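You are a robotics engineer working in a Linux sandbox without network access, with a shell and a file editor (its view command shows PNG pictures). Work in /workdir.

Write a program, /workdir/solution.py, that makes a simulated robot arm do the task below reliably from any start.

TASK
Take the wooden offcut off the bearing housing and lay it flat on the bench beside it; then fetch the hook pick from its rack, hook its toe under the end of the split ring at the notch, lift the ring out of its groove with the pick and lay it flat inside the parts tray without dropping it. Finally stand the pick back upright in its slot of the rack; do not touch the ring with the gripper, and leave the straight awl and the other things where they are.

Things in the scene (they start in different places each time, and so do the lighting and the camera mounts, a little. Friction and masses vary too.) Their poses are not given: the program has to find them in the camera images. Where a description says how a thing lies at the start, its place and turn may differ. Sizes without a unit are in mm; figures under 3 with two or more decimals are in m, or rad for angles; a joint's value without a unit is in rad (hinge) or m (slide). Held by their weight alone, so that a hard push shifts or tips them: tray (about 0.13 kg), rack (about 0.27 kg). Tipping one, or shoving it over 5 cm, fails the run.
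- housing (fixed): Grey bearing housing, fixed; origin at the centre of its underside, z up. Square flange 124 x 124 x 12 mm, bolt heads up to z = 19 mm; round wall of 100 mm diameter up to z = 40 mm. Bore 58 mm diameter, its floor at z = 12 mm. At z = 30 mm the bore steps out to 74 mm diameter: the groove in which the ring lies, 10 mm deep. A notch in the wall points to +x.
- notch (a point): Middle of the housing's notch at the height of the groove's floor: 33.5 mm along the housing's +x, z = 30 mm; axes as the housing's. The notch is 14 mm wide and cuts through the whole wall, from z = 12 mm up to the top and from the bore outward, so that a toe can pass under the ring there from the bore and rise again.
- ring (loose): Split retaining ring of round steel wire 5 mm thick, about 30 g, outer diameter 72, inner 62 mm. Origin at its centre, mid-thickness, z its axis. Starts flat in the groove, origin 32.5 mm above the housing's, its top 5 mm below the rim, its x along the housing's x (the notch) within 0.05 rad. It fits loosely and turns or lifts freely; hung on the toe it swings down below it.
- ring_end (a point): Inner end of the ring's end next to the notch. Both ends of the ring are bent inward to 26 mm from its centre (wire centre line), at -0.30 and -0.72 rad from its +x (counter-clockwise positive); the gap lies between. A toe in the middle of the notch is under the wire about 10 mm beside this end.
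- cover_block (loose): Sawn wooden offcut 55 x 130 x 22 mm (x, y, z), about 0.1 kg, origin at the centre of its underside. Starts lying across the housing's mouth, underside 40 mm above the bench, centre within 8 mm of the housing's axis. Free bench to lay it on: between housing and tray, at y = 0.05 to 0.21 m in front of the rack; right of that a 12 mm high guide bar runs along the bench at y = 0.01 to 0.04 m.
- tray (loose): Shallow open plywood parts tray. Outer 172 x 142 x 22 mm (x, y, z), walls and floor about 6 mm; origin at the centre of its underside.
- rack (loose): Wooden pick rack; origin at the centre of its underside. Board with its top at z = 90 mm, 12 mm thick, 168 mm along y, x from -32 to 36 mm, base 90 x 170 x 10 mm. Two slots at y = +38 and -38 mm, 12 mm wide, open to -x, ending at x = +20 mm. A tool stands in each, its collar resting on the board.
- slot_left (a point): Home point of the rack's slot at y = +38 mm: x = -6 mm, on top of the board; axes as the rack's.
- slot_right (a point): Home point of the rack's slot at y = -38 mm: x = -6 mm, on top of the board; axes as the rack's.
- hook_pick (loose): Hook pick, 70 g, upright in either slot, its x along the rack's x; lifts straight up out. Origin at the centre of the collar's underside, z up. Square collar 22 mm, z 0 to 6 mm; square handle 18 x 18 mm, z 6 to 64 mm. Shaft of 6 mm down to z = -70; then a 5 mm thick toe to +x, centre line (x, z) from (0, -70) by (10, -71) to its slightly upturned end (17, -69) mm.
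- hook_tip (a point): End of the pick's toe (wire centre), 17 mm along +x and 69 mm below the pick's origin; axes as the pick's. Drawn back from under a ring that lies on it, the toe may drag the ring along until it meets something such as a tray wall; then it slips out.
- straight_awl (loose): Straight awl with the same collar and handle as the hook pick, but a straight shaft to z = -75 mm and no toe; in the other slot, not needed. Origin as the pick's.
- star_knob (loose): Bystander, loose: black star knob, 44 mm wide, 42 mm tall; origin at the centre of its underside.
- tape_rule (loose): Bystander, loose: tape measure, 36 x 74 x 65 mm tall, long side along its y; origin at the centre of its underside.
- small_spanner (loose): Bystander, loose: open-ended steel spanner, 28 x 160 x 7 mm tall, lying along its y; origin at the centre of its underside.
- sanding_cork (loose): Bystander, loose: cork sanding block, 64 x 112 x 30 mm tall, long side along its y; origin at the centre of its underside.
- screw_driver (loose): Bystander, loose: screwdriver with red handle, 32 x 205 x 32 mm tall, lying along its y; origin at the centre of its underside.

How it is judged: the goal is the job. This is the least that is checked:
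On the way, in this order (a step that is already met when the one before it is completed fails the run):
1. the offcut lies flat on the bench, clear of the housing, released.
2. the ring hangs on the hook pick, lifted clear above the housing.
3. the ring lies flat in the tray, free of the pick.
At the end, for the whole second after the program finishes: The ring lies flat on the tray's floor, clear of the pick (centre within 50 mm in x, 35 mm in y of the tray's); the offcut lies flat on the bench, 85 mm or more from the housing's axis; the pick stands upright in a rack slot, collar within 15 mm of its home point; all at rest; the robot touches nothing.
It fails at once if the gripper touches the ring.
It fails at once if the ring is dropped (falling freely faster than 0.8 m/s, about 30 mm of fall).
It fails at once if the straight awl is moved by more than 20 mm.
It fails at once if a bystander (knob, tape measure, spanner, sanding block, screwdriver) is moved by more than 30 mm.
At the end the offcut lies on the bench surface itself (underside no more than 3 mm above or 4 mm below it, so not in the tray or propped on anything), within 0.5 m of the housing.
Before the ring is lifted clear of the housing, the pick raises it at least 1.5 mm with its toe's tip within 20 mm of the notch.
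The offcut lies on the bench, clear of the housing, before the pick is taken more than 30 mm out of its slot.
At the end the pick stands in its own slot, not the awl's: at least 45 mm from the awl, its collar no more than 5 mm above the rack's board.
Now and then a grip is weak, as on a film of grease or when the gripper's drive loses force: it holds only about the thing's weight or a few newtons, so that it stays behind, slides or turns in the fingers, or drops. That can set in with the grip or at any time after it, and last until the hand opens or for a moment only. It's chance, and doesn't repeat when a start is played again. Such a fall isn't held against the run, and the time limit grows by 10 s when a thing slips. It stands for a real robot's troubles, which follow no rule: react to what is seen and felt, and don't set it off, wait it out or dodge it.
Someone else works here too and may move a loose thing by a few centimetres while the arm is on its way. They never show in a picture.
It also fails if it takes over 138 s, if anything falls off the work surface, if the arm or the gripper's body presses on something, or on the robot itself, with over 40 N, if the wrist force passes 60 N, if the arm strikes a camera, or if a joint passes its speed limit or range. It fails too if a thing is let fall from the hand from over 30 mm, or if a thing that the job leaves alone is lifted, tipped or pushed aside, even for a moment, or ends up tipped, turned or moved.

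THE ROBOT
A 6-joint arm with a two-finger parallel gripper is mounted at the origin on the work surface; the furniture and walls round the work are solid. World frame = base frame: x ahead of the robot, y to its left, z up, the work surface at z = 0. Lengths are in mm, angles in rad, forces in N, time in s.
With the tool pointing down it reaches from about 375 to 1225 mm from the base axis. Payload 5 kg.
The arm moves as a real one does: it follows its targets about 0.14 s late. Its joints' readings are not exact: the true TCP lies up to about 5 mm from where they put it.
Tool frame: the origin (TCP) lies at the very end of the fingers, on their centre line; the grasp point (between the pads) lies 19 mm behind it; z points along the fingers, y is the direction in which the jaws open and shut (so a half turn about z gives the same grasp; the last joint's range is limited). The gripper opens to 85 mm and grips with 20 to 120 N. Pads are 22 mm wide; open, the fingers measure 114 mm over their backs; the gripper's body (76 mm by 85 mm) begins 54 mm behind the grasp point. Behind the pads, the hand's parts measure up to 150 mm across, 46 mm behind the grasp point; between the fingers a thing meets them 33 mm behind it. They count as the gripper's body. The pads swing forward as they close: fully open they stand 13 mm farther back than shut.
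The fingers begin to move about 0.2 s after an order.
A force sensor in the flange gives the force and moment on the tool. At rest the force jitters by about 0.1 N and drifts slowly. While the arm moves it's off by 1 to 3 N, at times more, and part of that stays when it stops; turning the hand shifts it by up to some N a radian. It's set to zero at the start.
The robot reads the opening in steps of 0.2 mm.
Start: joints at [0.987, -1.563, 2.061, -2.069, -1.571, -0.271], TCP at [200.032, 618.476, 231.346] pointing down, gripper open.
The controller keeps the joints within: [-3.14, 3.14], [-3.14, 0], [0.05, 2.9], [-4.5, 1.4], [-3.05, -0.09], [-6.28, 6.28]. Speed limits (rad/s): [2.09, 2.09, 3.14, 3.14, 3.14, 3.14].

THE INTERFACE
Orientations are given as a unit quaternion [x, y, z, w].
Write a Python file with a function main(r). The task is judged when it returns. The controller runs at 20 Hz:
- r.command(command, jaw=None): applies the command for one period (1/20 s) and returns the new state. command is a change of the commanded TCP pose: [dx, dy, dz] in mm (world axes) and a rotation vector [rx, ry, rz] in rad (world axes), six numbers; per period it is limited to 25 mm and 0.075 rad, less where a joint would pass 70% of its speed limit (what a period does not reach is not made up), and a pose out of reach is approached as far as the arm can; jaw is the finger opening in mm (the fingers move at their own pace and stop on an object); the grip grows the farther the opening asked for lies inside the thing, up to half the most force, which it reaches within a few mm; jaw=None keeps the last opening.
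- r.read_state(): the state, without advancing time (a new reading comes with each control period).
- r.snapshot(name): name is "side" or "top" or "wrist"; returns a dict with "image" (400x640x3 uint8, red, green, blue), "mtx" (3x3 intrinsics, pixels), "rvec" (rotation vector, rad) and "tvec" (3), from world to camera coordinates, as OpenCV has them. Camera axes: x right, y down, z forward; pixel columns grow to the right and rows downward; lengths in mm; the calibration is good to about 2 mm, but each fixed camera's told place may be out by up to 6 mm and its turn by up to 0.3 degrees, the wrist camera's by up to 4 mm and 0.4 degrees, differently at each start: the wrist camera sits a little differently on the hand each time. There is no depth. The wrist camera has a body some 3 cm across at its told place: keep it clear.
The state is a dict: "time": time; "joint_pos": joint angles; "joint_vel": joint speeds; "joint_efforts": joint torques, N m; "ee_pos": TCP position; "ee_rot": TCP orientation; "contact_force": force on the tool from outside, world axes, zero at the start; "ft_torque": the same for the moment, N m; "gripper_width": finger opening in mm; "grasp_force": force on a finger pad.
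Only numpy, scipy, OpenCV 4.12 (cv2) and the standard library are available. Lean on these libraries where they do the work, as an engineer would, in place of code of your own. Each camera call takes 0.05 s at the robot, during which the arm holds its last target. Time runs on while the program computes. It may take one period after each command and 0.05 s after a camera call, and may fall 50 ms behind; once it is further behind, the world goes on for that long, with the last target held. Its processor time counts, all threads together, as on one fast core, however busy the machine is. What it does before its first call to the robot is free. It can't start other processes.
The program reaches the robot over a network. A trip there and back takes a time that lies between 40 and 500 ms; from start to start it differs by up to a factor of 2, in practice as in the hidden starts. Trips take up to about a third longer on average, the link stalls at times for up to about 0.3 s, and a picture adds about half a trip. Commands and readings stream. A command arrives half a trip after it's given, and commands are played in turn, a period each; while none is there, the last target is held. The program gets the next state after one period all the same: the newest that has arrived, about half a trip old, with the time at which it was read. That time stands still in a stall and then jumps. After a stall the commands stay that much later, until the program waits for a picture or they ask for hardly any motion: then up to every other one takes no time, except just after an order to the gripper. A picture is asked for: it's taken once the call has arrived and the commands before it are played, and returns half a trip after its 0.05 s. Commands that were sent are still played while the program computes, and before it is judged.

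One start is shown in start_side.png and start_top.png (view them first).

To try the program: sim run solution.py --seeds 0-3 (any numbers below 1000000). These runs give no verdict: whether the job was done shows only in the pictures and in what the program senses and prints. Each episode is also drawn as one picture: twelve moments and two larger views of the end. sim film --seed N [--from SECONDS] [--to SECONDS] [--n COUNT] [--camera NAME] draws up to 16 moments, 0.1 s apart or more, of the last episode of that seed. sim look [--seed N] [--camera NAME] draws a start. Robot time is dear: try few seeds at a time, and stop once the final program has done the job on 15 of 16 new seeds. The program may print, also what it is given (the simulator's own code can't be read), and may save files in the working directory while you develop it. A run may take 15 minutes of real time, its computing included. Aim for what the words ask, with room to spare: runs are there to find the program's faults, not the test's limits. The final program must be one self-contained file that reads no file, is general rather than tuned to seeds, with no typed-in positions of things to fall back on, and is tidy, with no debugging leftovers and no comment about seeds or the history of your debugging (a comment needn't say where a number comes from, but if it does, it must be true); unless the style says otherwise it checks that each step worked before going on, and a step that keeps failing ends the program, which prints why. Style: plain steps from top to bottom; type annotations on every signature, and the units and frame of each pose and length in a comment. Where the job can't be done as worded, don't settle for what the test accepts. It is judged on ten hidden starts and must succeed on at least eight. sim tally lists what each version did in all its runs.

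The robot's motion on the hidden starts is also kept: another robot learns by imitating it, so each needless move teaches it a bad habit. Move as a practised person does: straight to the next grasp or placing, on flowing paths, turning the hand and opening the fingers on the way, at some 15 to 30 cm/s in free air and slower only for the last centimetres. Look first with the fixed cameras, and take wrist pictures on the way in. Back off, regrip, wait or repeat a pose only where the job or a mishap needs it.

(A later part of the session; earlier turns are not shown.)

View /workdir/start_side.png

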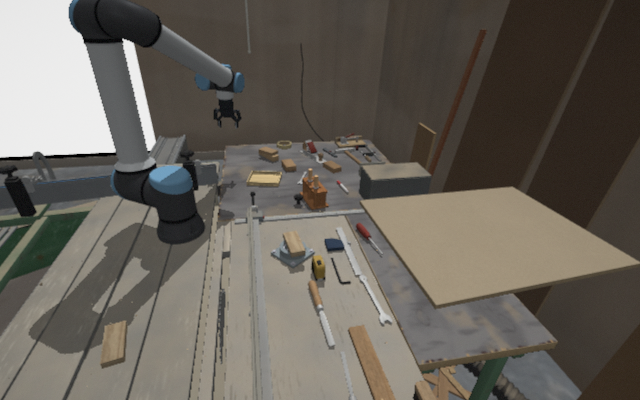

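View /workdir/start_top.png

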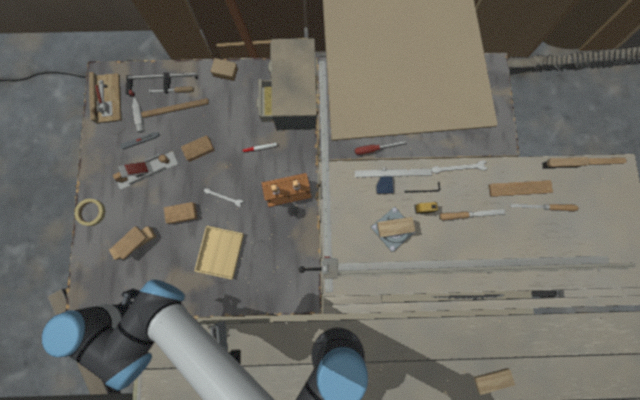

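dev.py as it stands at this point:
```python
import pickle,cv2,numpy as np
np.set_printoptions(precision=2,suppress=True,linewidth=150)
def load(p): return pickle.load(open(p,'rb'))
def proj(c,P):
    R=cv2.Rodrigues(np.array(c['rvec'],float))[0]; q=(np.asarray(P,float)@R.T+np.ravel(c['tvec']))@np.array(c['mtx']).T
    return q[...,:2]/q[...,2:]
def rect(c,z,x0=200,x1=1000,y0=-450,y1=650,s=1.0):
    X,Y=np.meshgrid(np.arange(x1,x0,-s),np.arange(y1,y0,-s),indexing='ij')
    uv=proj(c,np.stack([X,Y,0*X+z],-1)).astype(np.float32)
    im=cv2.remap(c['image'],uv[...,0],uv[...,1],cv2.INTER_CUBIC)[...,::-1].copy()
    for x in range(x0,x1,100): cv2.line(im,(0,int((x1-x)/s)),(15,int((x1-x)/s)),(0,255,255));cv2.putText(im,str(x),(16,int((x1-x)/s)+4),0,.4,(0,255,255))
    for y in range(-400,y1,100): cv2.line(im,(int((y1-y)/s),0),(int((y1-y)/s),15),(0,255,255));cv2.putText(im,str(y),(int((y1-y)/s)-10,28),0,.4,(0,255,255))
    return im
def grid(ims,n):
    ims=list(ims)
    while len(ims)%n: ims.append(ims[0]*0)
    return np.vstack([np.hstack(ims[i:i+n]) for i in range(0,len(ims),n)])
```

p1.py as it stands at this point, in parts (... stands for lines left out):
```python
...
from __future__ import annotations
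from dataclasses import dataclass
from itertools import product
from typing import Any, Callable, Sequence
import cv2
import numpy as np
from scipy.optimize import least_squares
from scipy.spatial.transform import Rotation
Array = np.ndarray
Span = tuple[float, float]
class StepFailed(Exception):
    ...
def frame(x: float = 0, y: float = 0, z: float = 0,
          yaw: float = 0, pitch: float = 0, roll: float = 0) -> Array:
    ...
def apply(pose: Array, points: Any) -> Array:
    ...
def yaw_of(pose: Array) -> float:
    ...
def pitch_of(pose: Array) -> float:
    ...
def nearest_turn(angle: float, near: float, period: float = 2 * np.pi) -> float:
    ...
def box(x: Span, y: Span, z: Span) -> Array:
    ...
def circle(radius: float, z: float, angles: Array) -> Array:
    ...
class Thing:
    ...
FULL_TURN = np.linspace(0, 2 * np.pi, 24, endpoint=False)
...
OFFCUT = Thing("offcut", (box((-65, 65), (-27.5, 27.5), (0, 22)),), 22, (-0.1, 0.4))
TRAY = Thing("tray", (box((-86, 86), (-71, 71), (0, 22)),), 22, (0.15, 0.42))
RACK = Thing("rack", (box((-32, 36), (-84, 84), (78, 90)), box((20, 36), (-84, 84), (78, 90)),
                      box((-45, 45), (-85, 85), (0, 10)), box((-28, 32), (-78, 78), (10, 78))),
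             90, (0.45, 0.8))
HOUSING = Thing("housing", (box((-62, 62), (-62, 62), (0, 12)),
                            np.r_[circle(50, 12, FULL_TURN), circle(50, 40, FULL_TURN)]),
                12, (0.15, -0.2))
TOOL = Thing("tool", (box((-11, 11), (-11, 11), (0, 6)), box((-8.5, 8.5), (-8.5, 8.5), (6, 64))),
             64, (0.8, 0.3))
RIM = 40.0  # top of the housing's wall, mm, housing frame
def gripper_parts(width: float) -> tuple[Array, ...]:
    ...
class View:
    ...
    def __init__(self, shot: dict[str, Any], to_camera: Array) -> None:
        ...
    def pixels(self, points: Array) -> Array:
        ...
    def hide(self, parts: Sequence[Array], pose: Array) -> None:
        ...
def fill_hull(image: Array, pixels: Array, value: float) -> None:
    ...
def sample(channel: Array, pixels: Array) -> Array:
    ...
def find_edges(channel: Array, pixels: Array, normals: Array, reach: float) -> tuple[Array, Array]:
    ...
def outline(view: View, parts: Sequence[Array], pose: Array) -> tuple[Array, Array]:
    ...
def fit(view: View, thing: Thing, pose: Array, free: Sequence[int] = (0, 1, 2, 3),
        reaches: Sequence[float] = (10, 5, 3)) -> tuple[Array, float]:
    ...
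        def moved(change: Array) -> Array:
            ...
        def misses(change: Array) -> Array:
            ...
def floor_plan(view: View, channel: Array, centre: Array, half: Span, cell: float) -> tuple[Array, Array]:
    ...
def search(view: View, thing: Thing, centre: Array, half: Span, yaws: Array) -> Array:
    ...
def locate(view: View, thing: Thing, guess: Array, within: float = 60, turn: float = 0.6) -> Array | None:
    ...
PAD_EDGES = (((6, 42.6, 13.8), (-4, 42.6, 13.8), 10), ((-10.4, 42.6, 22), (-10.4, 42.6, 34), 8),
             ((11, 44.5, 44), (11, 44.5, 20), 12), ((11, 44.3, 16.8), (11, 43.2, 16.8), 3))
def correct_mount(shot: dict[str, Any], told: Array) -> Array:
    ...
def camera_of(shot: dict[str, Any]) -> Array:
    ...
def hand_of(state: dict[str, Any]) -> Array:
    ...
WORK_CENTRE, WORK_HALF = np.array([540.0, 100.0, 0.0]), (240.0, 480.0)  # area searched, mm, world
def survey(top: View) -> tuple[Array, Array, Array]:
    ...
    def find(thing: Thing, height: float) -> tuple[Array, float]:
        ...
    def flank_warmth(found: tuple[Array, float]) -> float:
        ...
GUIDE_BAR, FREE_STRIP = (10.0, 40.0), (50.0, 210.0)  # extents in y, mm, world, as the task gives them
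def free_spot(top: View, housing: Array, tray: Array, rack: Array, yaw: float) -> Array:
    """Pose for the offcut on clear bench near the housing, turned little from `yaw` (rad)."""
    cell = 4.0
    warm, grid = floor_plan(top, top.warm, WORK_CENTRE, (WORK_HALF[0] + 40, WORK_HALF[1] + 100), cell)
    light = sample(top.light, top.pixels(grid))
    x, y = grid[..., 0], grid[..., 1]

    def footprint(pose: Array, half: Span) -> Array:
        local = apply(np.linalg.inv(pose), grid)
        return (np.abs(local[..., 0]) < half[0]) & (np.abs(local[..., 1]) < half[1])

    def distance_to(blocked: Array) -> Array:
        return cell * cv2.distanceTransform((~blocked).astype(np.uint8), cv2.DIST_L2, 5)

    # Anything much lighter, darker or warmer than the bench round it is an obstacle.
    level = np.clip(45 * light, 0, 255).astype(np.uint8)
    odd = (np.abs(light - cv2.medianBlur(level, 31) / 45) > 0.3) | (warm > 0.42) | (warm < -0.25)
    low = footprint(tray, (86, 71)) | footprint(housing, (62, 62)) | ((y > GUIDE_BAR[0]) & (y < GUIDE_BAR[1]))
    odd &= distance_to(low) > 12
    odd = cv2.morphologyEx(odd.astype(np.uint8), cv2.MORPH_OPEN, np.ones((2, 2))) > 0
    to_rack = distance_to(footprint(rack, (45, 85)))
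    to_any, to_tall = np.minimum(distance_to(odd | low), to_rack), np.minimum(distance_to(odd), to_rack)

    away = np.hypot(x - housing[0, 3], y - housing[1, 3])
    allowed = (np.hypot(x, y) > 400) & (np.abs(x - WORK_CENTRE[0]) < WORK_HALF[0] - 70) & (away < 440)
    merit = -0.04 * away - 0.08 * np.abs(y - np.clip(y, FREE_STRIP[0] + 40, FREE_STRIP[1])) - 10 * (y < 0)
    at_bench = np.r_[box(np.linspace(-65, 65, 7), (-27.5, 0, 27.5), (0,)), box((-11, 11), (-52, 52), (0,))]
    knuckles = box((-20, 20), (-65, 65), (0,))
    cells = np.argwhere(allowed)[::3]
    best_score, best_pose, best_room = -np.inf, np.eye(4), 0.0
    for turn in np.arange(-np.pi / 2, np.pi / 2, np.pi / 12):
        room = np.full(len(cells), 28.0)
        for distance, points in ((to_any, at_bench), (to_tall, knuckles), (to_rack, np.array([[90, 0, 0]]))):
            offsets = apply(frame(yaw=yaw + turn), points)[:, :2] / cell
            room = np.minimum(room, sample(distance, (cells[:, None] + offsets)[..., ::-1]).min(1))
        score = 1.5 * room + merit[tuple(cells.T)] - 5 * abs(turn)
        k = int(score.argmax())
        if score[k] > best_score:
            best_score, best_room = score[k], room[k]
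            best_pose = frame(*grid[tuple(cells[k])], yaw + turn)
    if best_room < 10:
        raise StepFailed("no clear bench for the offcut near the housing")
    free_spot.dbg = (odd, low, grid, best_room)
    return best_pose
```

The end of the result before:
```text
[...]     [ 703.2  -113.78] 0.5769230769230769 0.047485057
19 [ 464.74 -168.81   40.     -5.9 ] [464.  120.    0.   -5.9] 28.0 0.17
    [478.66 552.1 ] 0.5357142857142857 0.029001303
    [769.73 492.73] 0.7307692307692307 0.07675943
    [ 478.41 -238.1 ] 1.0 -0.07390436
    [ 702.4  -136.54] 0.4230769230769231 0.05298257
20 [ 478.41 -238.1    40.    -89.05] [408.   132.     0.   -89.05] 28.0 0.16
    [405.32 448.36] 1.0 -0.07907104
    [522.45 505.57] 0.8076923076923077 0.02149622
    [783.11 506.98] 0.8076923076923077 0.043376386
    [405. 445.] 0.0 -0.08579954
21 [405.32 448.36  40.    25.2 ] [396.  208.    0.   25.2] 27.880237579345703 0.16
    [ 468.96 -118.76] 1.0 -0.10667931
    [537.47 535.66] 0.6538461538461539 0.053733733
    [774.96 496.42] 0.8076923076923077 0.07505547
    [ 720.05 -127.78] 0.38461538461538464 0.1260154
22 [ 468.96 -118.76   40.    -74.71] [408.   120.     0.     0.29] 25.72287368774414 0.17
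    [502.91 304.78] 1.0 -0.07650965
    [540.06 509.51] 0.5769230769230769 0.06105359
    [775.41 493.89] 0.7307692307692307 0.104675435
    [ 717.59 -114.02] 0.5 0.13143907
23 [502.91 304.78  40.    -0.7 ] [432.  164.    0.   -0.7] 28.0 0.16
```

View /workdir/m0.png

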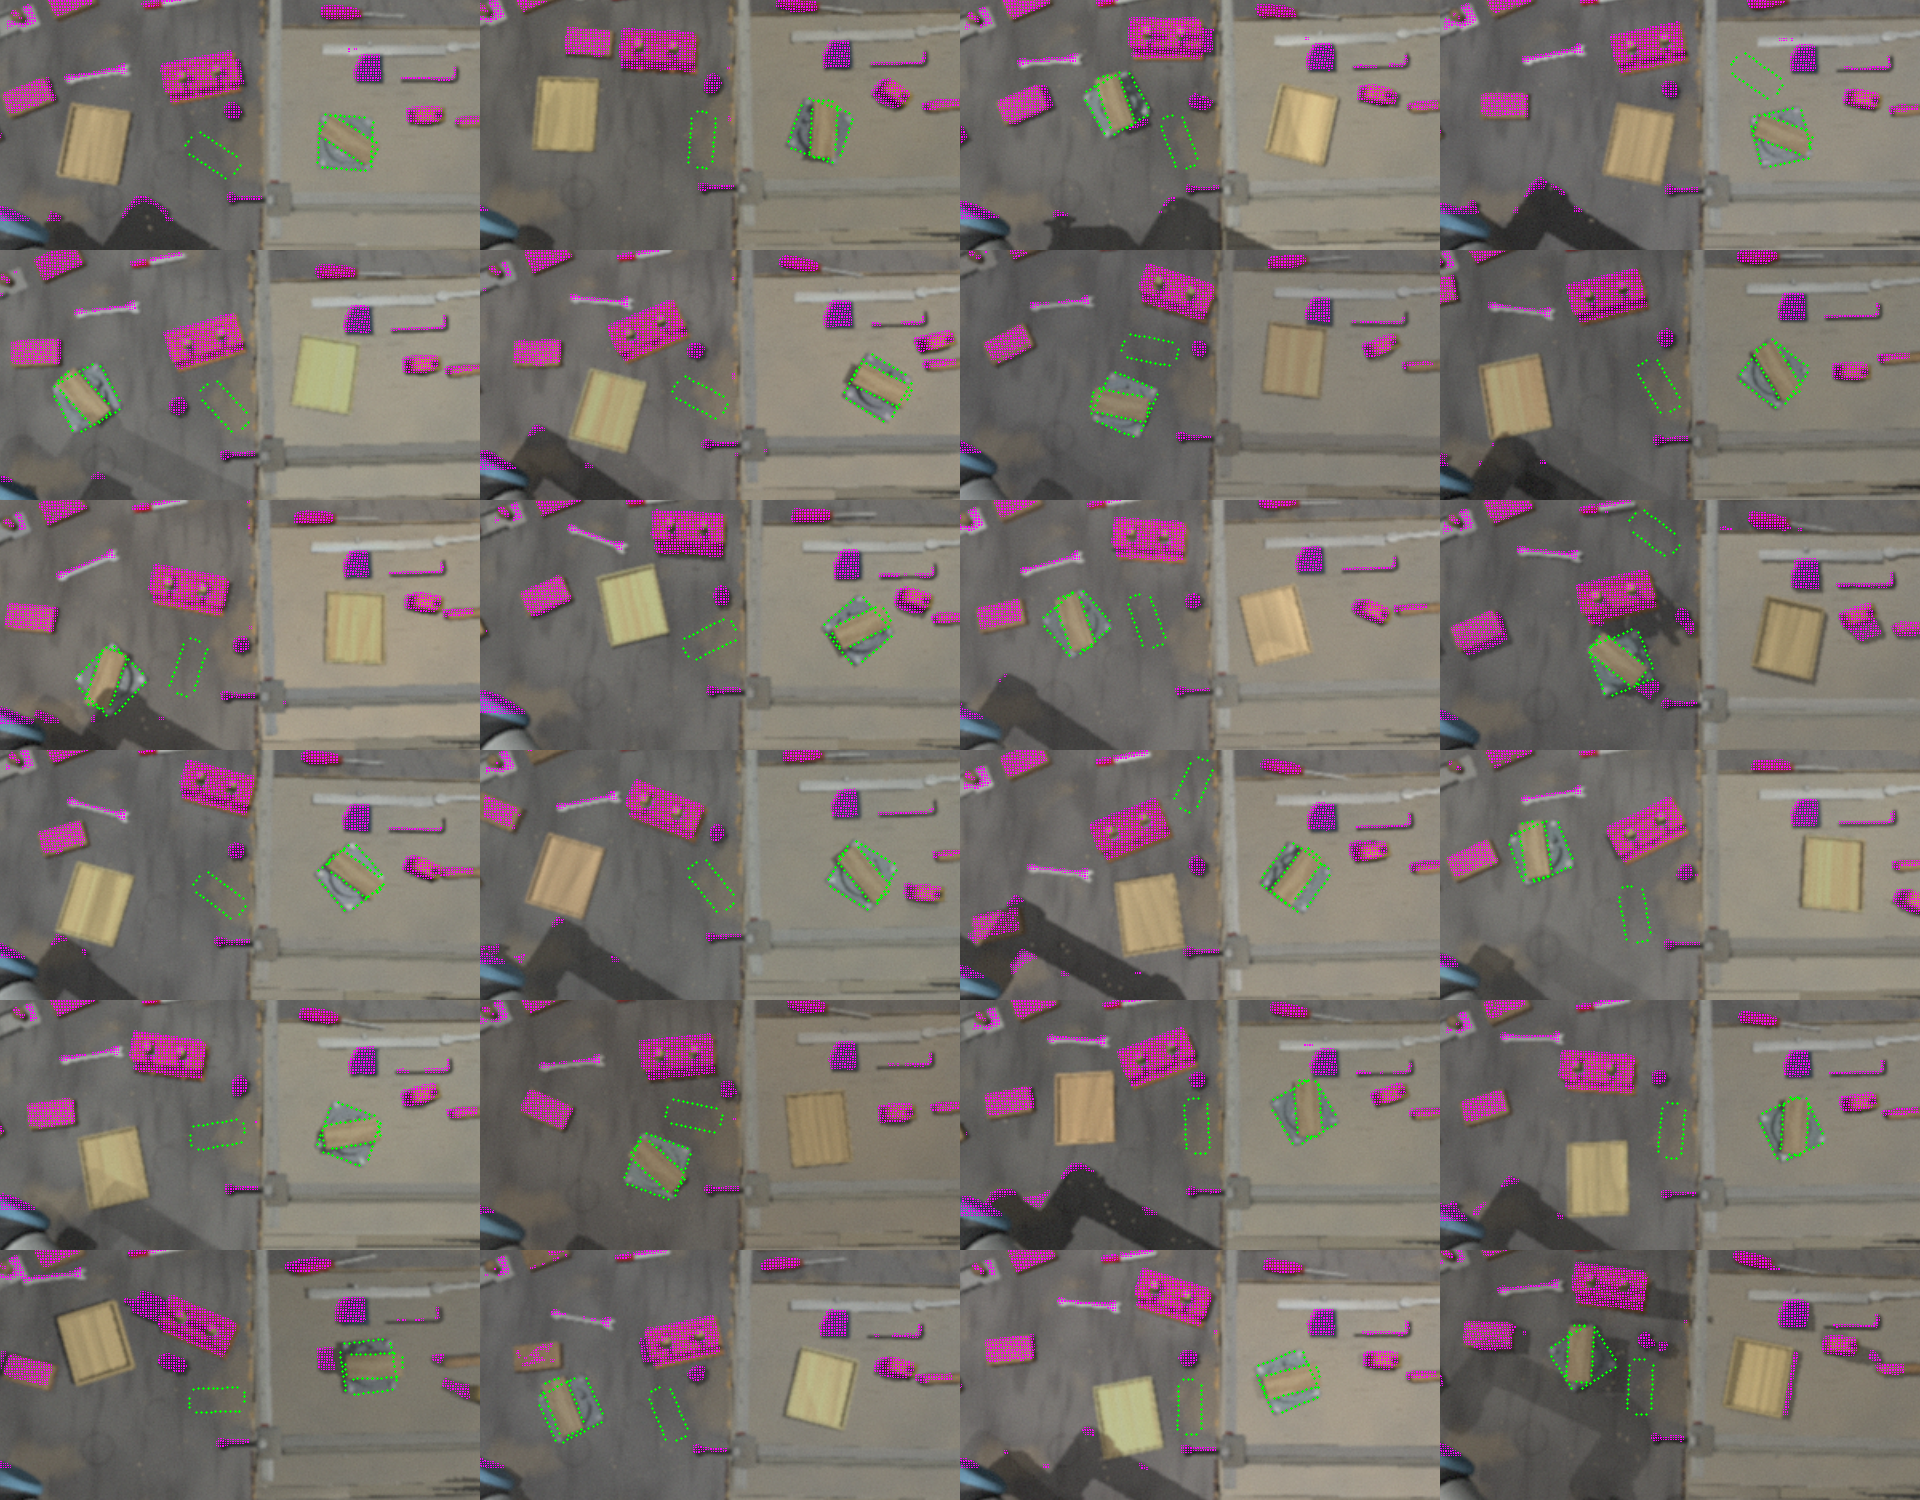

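```bash
cd /workdir; python3 - <<'E'
s=open('p1.py').read()
s=s.replace("(warm > 0.42)","(warm > 0.36)").replace("""    allowed = (np.hypot(x, y) > 400) & (np.abs(x - WORK_CENTRE[0]) < WORK_HALF[0] - 70) & (away < 440)
""","""    allowed = (np.hypot(x, y) > 400) & (x > 370) & (x < min(rack[0, 3], 575)) & (away < 440)
""").replace("np.full(len(cells), 28.0)","np.full(len(cells), 25.0)").replace("    free_spot.dbg = (odd, low, grid, best_room)\n","    print('room',best_room) #DBG\n")
open('p1.py','w').write(s)
E
cat > p2.py <<'E'


# ------------------------------------------------------------------------- motion

PERIOD = 0.05       # of the controller, s
FAST = 280.0        # in free air, mm/s
TURN_RATE = 1.25    # rad/s
Leg = tuple[Array, float]  # pose to go to and the speed on the way there, mm/s


class Arm:
    """Smooth moves, gripping and wrist pictures."""

    def __init__(self, r: Any) -> None:
        self.r = r
        self.state = r.read_state()
        self.hand = hand_of(self.state)  # commanded hand pose
        self.yaw = yaw_of(self.hand)     # its heading, counted through whole turns, rad
        self.jaw = 85.0                  # ordered opening, mm
        shot = r.snapshot("wrist")
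        self.told_mount = camera_of(shot) @ self.hand  # hand to camera frame
        self.mount = correct_mount(shot, self.told_mount)

    def step(self, hand: Array) -> None:
        """Command a hand pose for one period."""
        turn = Rotation.from_matrix(hand[:3, :3] @ self.hand[:3, :3].T).as_rotvec()
        self.state = self.r.command(np.r_[hand[:3, 3] - self.hand[:3, 3], turn], self.jaw)
        self.hand, self.yaw = hand, nearest_turn(yaw_of(hand), self.yaw)

    def wait(self, seconds: float, until: Callable[[], bool] = lambda: False) -> bool:
        """Hold still for so long, or until the condition is met."""
        for _ in range(round(seconds / PERIOD)):
            self.step(self.hand)
            if until():
                return True
        return False

    def move(self, legs: Sequence[Leg], held: Array = np.eye(4), ease: float = 0.45,
             stop: Callable[[], bool] = lambda: False) -> bool:
        """Take the frame `held` (given in the hand frame) through the legs in one motion.

        Corners, start and end are rounded over `ease` seconds. False if `stop` cut it short.
        """
        now = self.hand @ held
        knots, times = [np.r_[now[:3, 3], nearest_turn(yaw_of(now), self.yaw), pitch_of(now)]], [0.0]
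        for pose, speed in legs:
            knots.append(np.r_[pose[:3, 3], nearest_turn(yaw_of(pose), knots[-1][3]), pitch_of(pose)])
            change = knots[-1] - knots[-2]
            times.append(times[-1] + max(np.linalg.norm(change[:3]) / speed,
                                         np.linalg.norm(change[3:]) / TURN_RATE, 1e-3))
        window = np.hanning(round(ease / PERIOD) + 2)[1:-1]
        clock = PERIOD * np.arange(2 - len(window), np.ceil(times[-1] / PERIOD) + len(window))
        path = [np.convolve(np.interp(clock, times, axis), window / window.sum(), "valid")
                for axis in np.transpose(knots)]
        to_hand = np.linalg.inv(held)
        for values in np.transpose(path):
            self.step(frame(*values) @ to_hand)
            if stop():
                return False
        return True

    def holding(self) -> bool:
        """Whether the pads press on something."""
        return self.state["grasp_force"] > 2

    def grip(self, size: float) -> bool:
        """Close on a thing of this size (mm), gently for the last millimetres."""
        for self.jaw in np.arange(size + 4, size - 4.1, -2):
            self.step(self.hand)
        return self.wait(1.5, until=lambda: self.state["grasp_force"] > 15)

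    def release(self, opening: float) -> None:
        """Open to this width (mm) and wait until the pads are free."""
        self.jaw, start = opening, self.state["gripper_width"]
        if not self.wait(2.0, until=lambda: self.state["gripper_width"] > min(start + 3, opening - 1)):
            raise StepFailed("the gripper does not open")

    def look(self) -> View:
        """A wrist picture with the corrected camera pose and the gripper masked out."""
        shot = self.r.snapshot("wrist")
        self.state = self.r.read_state()
        hand = np.linalg.inv(camera_of(shot)) @ self.told_mount
        view = View(shot, self.mount @ np.linalg.inv(hand))
        view.hand = hand
        view.hide(gripper_parts(self.state["gripper_width"]), hand)
        return view


def route(start: Array, goal: Array, rack: Array, radius: float, drop: float, speed: float = FAST) -> list[Leg]:
    """Legs from one pose to another that pass over the bench's things and the rack.

    The load reaches `radius` (mm) sideways and `drop` (mm) down from the moved frame.
    """
    share = np.linspace(0, 1, 41)
    line = start[:3, 3] + share[:, None] * (goal[:3, 3] - start[:3, 3])
    x, y, _ = apply(np.linalg.inv(rack), line).T
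    floor = np.full(len(share), 70.0)
    floor[(np.abs(x) < 45 + radius) & (np.abs(y) < 85 + radius)] = 105
    for slot_y in SLOTS:
        floor[np.hypot(x - SLOT_X, y - slot_y) < 25 + radius] = 172
    ...
E
echo
```

```bash
cd /workdir; python3 - <<'E'
s=open('p2.py').read()
s=s[:s.index("    ...\n")]+'''    heights = np.maximum(line[:, 2], floor + drop)
    turn = nearest_turn(yaw_of(goal), yaw_of(start)) - yaw_of(start)
    corners = [0]
    while corners[-1] < len(share) - 1:  # the shortest line that stays above the heights
        ahead = heights[corners[-1] + 1:] - heights[corners[-1]]
        corners.append(corners[-1] + 1 + int(np.argmax(ahead / np.arange(1, len(ahead) + 1))))
    return [(frame(*line[k, :2], heights[k], yaw_of(start) + share[k] * turn,
                   pitch_of(start) + share[k] * (pitch_of(goal) - pitch_of(start))), speed)
            for k in corners] + [(goal, speed)]
'''
open('p2.py','w').write(s)
E
cat > p3.py <<'E'

SLOT_X, SLOTS, BOARD = -6.0, (38.0, -38.0), 90.0
HEEL = frame(z=-70)

def shows_toe(view, tool):
    toe = box((11, 13, 15, 17), (-2, -1, 0, 1, 2), (-69,))
    w = sample(view.warm, view.pixels(apply(tool, toe))).reshape(4, 5).min(1)
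    board = np.median(sample(view.warm, view.pixels(apply(tool, box((-10, 0, 10), (-22, 22), (0,))))))
    print('toe', w, board)
    return np.median(w) < 0.6 * board

def notch_turn(view, housing):
    def colour(points):
        pixels = view.pixels(apply(housing, points))
        return np.c_[sample(view.warm, pixels), 2 * sample(view.green, pixels)]
    wire = np.median(colour(circle(33.5, 33, FULL_TURN)), 0)
    wall = np.median(colour(circle(43.5, RIM, FULL_TURN)), 0)
    gaps = [(colour(circle(33.5, 31.5, k * np.pi / 2 + np.linspace(-0.58, -0.44, 7))).mean(0) - wire) @ (wall - wire) / ((wall - wire) @ (wall - wire)) for k in range(4)]
    print('notch', wire, wall, np.array(gaps))
    return int(np.argmax(gaps)) * np.pi / 2

def P(n, p): print(n, None if p is None else np.r_[p[:3,3], np.degrees(yaw_of(p))].round(1))

def main(r):
    np.set_printoptions(precision=3, suppress=True)
    shot = r.snapshot("top")
    top = View(shot, camera_of(shot))
    rack, tray, offcut = survey(top)
    arm = Arm(r)
    offcut = frame(*offcut[:3, 3], nearest_turn(yaw_of(offcut), arm.yaw / 2, np.pi))
    arm.move(route(arm.hand, offcut @ frame(-15, 0, 90), rack, 55, 0))
    view = arm.look()
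    seen = locate(view, OFFCUT, offcut); P('offcut', seen)
    view.hide(OFFCUT.parts, seen)
    housing = locate(view, HOUSING, frame(*seen[:2, 3]), 12, 0.8); P('housing', housing)
    err = frame(*(seen - offcut)[:2, 3])
    top.to_camera = top.to_camera @ np.linalg.inv(err)
    rack, tray, offcut = err @ rack, err @ tray, seen
    spot = free_spot(top, housing, tray, rack, yaw_of(offcut)); P('spot', spot)
    spot[2, 3] = offcut[2, 3] - RIM
    arm.jaw = 72
    arm.move([(offcut @ frame(z=40), FAST), (offcut @ frame(z=1), 110)])
    print(arm.grip(55), arm.state['gripper_width'], arm.state['grasp_force'])
    arm.move([(offcut @ frame(z=12), 100), *route(offcut @ frame(z=12), spot @ frame(z=20), rack, 70, 8), (spot @ frame(z=2), 60)])
    print(arm.state['gripper_width'], arm.state['grasp_force'])
    arm.release(70)
    side = 0 if apply(np.linalg.inv(rack), arm.hand[:3, 3])[1] > 0 else 1
    first = True
    for k in range(4):
        y = SLOTS[side]
        goal = rack @ frame(-53, y * 0.8 - 3, 188)
        arm.move(route(arm.hand, goal, rack, 55, 0))
        arm.jaw = 40
        view = arm.look()
        rack = locate(view, RACK, rack); P('rack', rack)
        tool, share = fit(view, TOOL, rack @ frame(SLOT_X, y, BOARD), free=(0, 1), reaches=(8, 4, 3)); P('tool', np.linalg.inv(rack) @ tool); print(share)
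        if shows_toe(view, tool): break
        side = 1 - side
    arm.move([(tool @ frame(z=85), 200), (tool @ frame(z=19), 120)])
    print(arm.grip(18), arm.state['gripper_width'], arm.state['grasp_force'])
    held = frame(z=-19) @ HEEL
    housing = frame(*housing[:3, 3], nearest_turn(yaw_of(housing), 0, np.pi / 2))
    out = tool @ frame(z=20)
    arm.move([(out, 150), *route(out, housing @ frame(-20, 0, 72), rack, 15, 3)], held)
    for k in range(2):
        view = arm.look()
        housing = locate(view, HOUSING, housing, 15, 0.12); P('housing', housing)
        turn = notch_turn(view, housing)
        if turn == 0: break
        housing = housing @ frame(yaw=turn)
        arm.move([(housing @ frame(-20, 0, 72), FAST)], held)
    H = lambda x, z, p=0: housing @ frame(x, 0.7, z, 0, p)
    arm.move([(H(0, 50), 150), (H(0, 22), 80), (H(24, 22), 50)], held)
    arm.look()
    arm.move([(H(24, 40), 45), (H(20, 62, -.12), 70)], held)
    arm.look()
    arm.move([(H(8, 88, -.25), 90), (H(0, 130, -.35), 120)], held)
    arm.look()
    L = frame(*tray[:3, 3], yaw_of(tray))
    T = lambda x, z, p=0: L @ frame(x, 0, z, 0, p)
    arm.move(route(H(0, 130, -.35), T(-62, 115, -.35), rack, 40, 65, 220), held, ease=0.9)
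    view = arm.look()
    tray = locate(view, TRAY, tray); P('tray', tray)
    L = frame(*tray[:3, 3], yaw_of(tray))
    arm.move([(T(-56, 75, -.35), 100), (T(-15, 62.5, -.35), 70), (T(12, 48, -.25), 70), (T(28, 28, 0), 70), (T(33, 17, .45), 50)], held)
    arm.look()
    arm.move([(T(4, 17, .45), 50)], held)
    arm.look()
    arm.move([(T(0, 35, .3), 100), (T(-10, 80, 0), 200)], held)
    arm.look()
    arm.move(route(T(-10, 80), rack @ frame(SLOT_X - 4, y, 118), rack, 15, 3), held)
    view = arm.look()
    rack = locate(view, RACK, rack); P('rack', rack)
    arm.move([(rack @ frame(SLOT_X - 3, y, 100), 100), (rack @ frame(SLOT_X - 3, y, 70), 100), (rack @ frame(SLOT_X, y, 35), 120), (rack @ frame(SLOT_X, y, 21), 50)], held)
    arm.release(40)
    arm.move([(rack @ frame(SLOT_X, y, 185), 200)])
    arm.look()
E
cat > harness.py <<'E'
import pickle, os, sys, types, traceback, numpy as np
src=open('/workdir/'+open('/workdir/which.txt').read().strip()).read()
mod=types.ModuleType('sol'); sys.modules['sol']=mod; exec(compile(src,'sol','exec'),mod.__dict__)
class R:
    def __init__(s,r): s.r=r; s.log=[]; s.pics=[]
    def command(s,c,jaw=None):
        st=s.r.command(c,jaw); s.log.append((np.array(c),jaw,st)); return st
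    def read_state(s): return s.r.read_state()
    def snapshot(s,n):
        c=s.r.snapshot(n); s.pics.append(dict(c,name=n,state=s.r.read_state(),k=len(s.log))); return c
def main(r):
    w=R(r)
    try: mod.main(w)
    except Exception: print(traceback.format_exc()[-700:])
    pickle.dump((w.log,w.pics),open('/workdir/data/last.pkl','wb'))
E
cat > go.sh <<'E'
#!/bin/bash
for s in "$@"; do sim run harness.py --seeds $s | grep -v '^1 run'; mv data/last.pkl data/run_$s.pkl; done
E
cat > show.py <<'E'
from dev import *
import sys
log,p=load(f'data/run_{sys.argv[1]}.pkl')
ims=[]
for j,c in enumerate(p):
    if j<2: continue
    i=(255*(c['image'][...,::-1]/255.)**.75).astype(np.uint8)
    if len(sys.argv)>2: i=cv2.resize(i[60:330,170:490],None,fx=1.5,fy=1.5,interpolation=cv2.INTER_CUBIC)
    cv2.putText(i,f"{j} t={c['state']['time']:.1f}",(5,20),0,0.6,(0,255,255),2); ims.append(i)
cv2.imwrite('m0.png',grid(ims,4 if len(sys.argv)>2 else 3))
E
chmod +x go.sh; cat p1.py p2.py p3.py > draft.py; echo draft.py > which.txt; ./go.sh 0; python3 show.py 0 z
```

View /workdir/m0.png

```text
seed 0: ran (40.39 s, 0.22 s of it while the program computed)
  peaks (forces smoothed over 0.04 s; joint_speed as a share of its limit): {'wrist_N': 10.17, 'joint_speed': 0.4}
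  printed:
    offcut [ 445.5 -141.8   41.4   57.4]
    housing [ 442.7 -141.9   -1.5   -2.9]
    room 25.0
    spot [408.  144.    0.   57.4]
    True 54.18 44.9711948633194
    53.75 63.0785858631134
    rack [589.8 199.5   1.6  11.6]
    tool [ -6.1 -38.3  90.   -0. ]
    0.8541666666666666
    toe [0.811 0.813 0.822 0.818] 0.8549816
    rack [589.9 199.7   1.3  11.6]
    tool [-6.4 38.  90.  -0. ]
    0.86
    toe [-0.069 -0.066 -0.064 -0.064] 0.8415399
    True 17.415 58.43405306339264
    housing [ 443.4 -141.3   -1.2   -2.8]
    notch [-0.068  0.001] [-0.106  0.035] [ 0.831 -0.049 -0.046 -0.005]
    tray [435.3 454.2   1.5  -7.9]
    rack [589.7 199.8   1.1  11.5]
seed 0 drawn, picture: /workdir/pics/film_26_0.png
```

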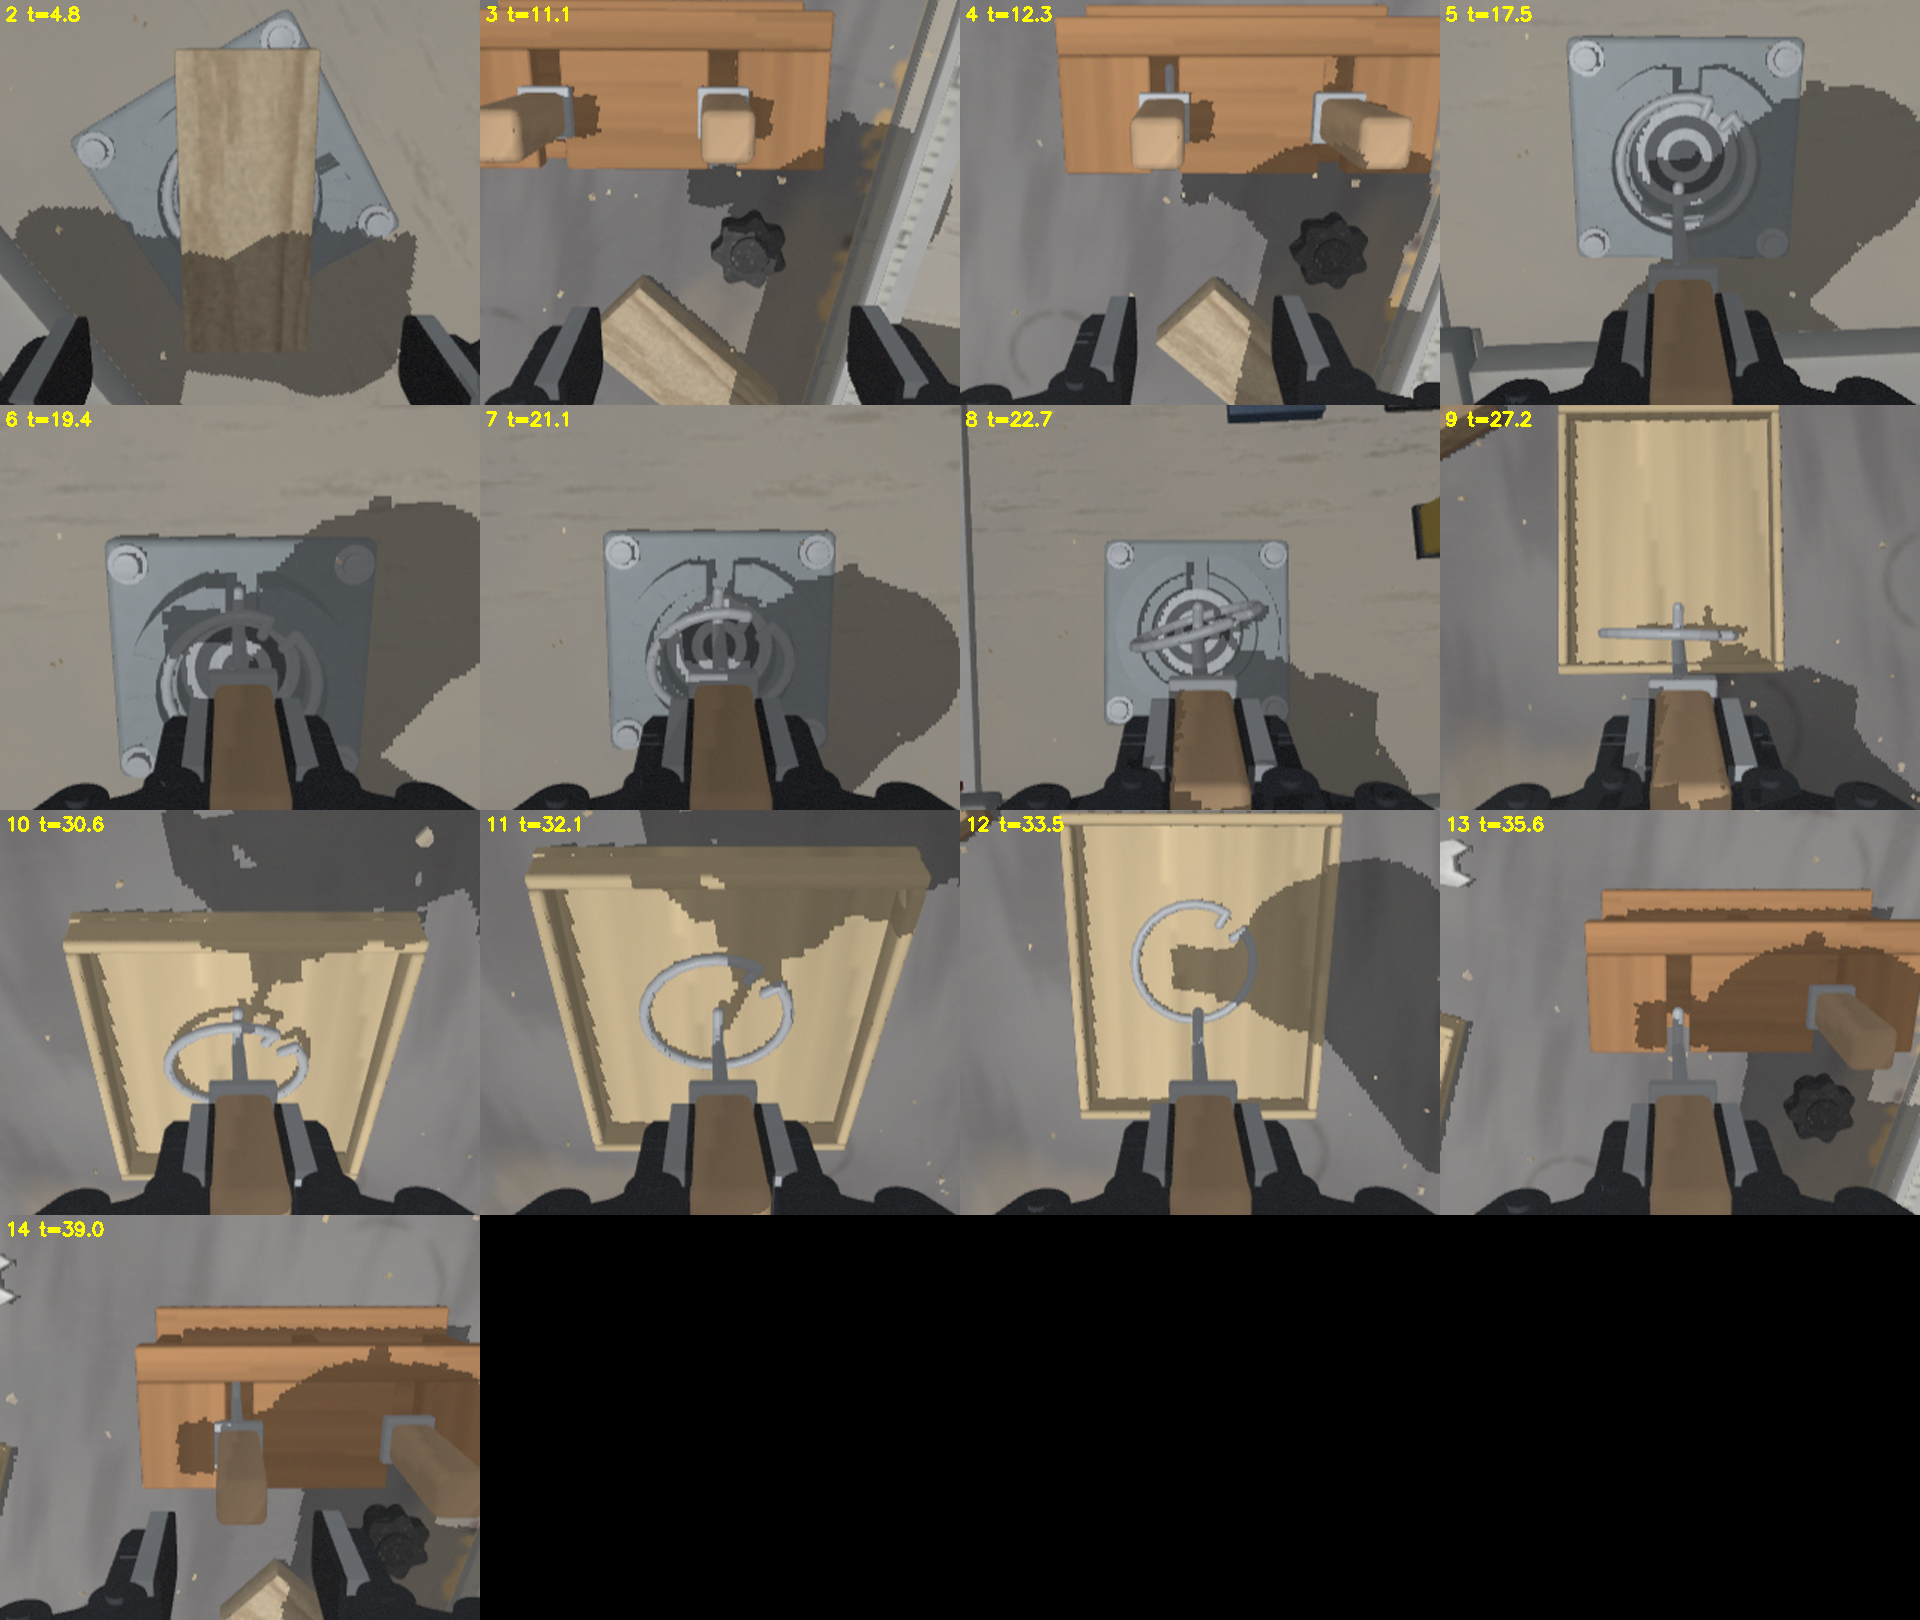

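```bash
cd /workdir; time ./go.sh 1 2 3 4 5 6
```

```text
seed 1: ran (40.23 s, 0.24 s of it while the program computed)
  peaks (forces smoothed over 0.04 s; joint_speed as a share of its limit): {'wrist_N': 10.67, 'joint_speed': 0.43}
  printed:
    offcut [ 439.6 -152.6   41.5   -5.8]
    housing [ 437.1 -150.7   -1.7  -23. ]
    room 25.0
    spot [420.  124.    0.   -5.8]
    True 54.18 36.52621865272522
    53.75 63.053966760635376
    rack [629.9 222.9   1.4  -3.9]
    tool [ -6.2 -38.2  90.   -0. ]
    0.7377049180327869
    toe [0.132 0.133 0.13  0.128] 0.92640984
    True 17.415 54.191338419914246
    housing [ 437.2 -150.6   -1.4  -23. ]
    notch [-0.005  0.009] [-0.051 -0.027] [-0.037  1.075  0.058 -0.063]
    housing [ 436.9 -151.1   -1.4   67. ]
    notch [-0.002  0.006] [-0.048 -0.029] [ 0.988  0.03  -0.031 -0.029]
    tray [488.2 451.8   1.6  -3. ]
    rack [629.6 222.8   1.3  -3.9]
seed 1 drawn, picture: /workdir/pics/film_27_1.png
seed 2: ran (36.94 s, 0.23 s of it while the program computed)
  peaks (forces smoothed over 0.04 s; joint_speed as a share of its limit): {'wrist_N': 8.85, 'joint_speed': 0.49}; upsets: ['tray was moved 19 mm at 25.0 s']
  printed:
    offcut [520.1 298.   41.4  18.4]
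    housing [520.4 299.7  -1.3  29.1]
    room 25.0
    spot [420.  152.    0.   18.4]
    True 53.964999999999996 50.85376024246216
    53.75 63.06385159492493
    rack [671.6 171.5   1.2  -2.4]
    tool [ -6.4 -37.9  90.   -0. ]
    0.7755102040816326
    toe [-0.019 -0.019 -0.016 -0.016] 0.9176012
    True 17.415 58.374465107917786
    housing [520.4 300.1  -1.4  29.1]
    notch [-0.02  -0.005] [-0.09  0.07] [0.025 0.011 0.058 0.942]
    housing [519.3 300.1  -1.3 -61. ]
    notch [-0.021 -0.005] [-0.092  0.068] [ 1.005 -0.006  0.015  0.032]
    tray [ 458.1 -146.     1.5  -15.5]
    rack [671.2 171.8   0.6  -2.4]
seed 2 drawn, picture: /workdir/pics/film_28_2.png
seed 3: stopped at 36.59 s: the force at the wrist passed 60 N (36.59 s, 0.23 s of it while the program computed)
  peaks (forces smoothed over 0.04 s; joint_speed as a share of its limit): {'wrist_N': 68.7, 'joint_speed': 0.51}; upsets: ['tray was moved 25 mm at 2.8 s']
  printed:
    offcut [ 435.6 -136.4   41.6   68.1]
    housing [ 434.5 -138.9   -1.5   12.3]
    room 24.125
    spot [572.  -80.    0.   83.1]
    True 54.61 16.176899671554565
    53.75 63.021297454833984
    rack [647.3 171.8   1.3  11.1]
    tool [ -6.1 -38.2  90.    0. ]
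    0.8333333333333334
    toe [0.817 0.83  0.812 0.813] 0.8381496
    rack [647.3 172.    1.3  11. ]
    tool [-6.2 38.1 90.  -0. ]
    0.86
    toe [-0.009 -0.006 -0.005 -0.007] 0.8440545
    True 17.63 36.96297347545624
    housing [ 434.6 -138.5   -1.3   12.3]
    notch [-0.005 -0.037] [-0.043  0.017] [ 1.195 -0.043  0.049  0.034]
    tray [408.6 224.7   2.  -11.6]
    rack [647.  172.    1.3  10.9]
seed 3 drawn, picture: /workdir/pics/film_29_3.png
seed 4: stopped at 7.54 s: the force at the wrist passed 60 N (7.54 s, 0.21 s of it while the program computed)
  peaks (forces smoothed over 0.04 s; joint_speed as a share of its limit): {'wrist_N': 60.48, 'joint_speed': 0.3}
  printed:
    offcut [451.7 446.8  41.3  41.9]
    housing [452.6 452.   -1.8  27.8]
    room 23.834793090820312
    spot [404.  132.    0.   41.9]
    True 53.75 62.3878812789917
    53.535 66.64795517921448
seed 4 drawn, picture: /workdir/pics/film_30_4.png
seed 5: ran (41.54 s, 0.26 s of it while the program computed)
  peaks (forces smoothed over 0.04 s; joint_speed as a share of its limit): {'wrist_N': 10.12, 'joint_speed': 0.41}
  printed:
    offcut [ 442.4 -283.6   41.4   61.8]
    housing [ 441.5 -285.6   -1.8  -32. ]
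    room 25.0
    spot [432.  140.    0.   61.8]
    True 53.75 60.06446063518524
    53.75 62.97688364982605
    rack [580.9 263.2   1.1  22.6]
    tool [ -6.3 -38.   90.   -0. ]
    1.0
    toe [0.926 0.923 0.928 0.927] 0.9329868
    rack [580.8 263.3   1.5  22.5]
    tool [-6.3 38.4 90.  -0. ]
    0.8367346938775511
    toe [-0.004 -0.006 -0.003 -0.003] 0.9291301
    True 17.415 58.34609091281891
    housing [ 441.3 -285.8   -1.9  -32.1]
    notch [-0.007 -0.077] [-0.06  -0.035] [ 0.845 -0.012  0.    -0.032]
    tray [396.3 365.7   2.2 -15.8]
    rack [580.5 263.4   1.6  22.3]
seed 5 drawn, picture: /workdir/pics/film_31_5.png
seed 6: ran (37.68 s, 0.22 s of it while the program computed)
  peaks (forces smoothed over 0.04 s; joint_speed as a share of its limit): {'wrist_N': 10.64, 'joint_speed': 0.42}
  printed:
    offcut [384.  270.2  41.7  80.2]
    housing [385.7 265.6  -1.2 -18.6]
    room 25.0
    spot [516.  212.    0.   80.2]
    True 53.964999999999996 50.05267918109894
    53.75 62.96561121940613
    rack [652.4 144.6   1.1 -16.8]
    tool [-6.2 38.  90.  -0. ]
    0.7884615384615384
    toe [0.873 0.859 0.87  0.881] 0.87735367
    rack [652.5 144.4   1.5 -16.7]
    tool [ -6.3 -38.3  90.    0. ]
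    0.8367346938775511
    toe [-0.049 -0.049 -0.048 -0.044] 0.87990564
    True 17.63 37.07894325256348
    housing [385.9 266.4  -1.4 -18.5]
    notch [-0.049 -0.063] [-0.123  0.02 ] [ 0.982 -0.021  0.042 -0.   ]
    tray [ 501.2 -140.9    1.    -5.7]
    rack [652.2 144.5   1.3 -16.7]
seed 6 drawn, picture: /workdir/pics/film_32_6.png
mv: cannot stat 'data/last.pkl': No such file or directory
mv: cannot stat 'data/last.pkl': No such file or directory

real	5m42.458s
user	0m0.209s
sys	0m0.018s
```

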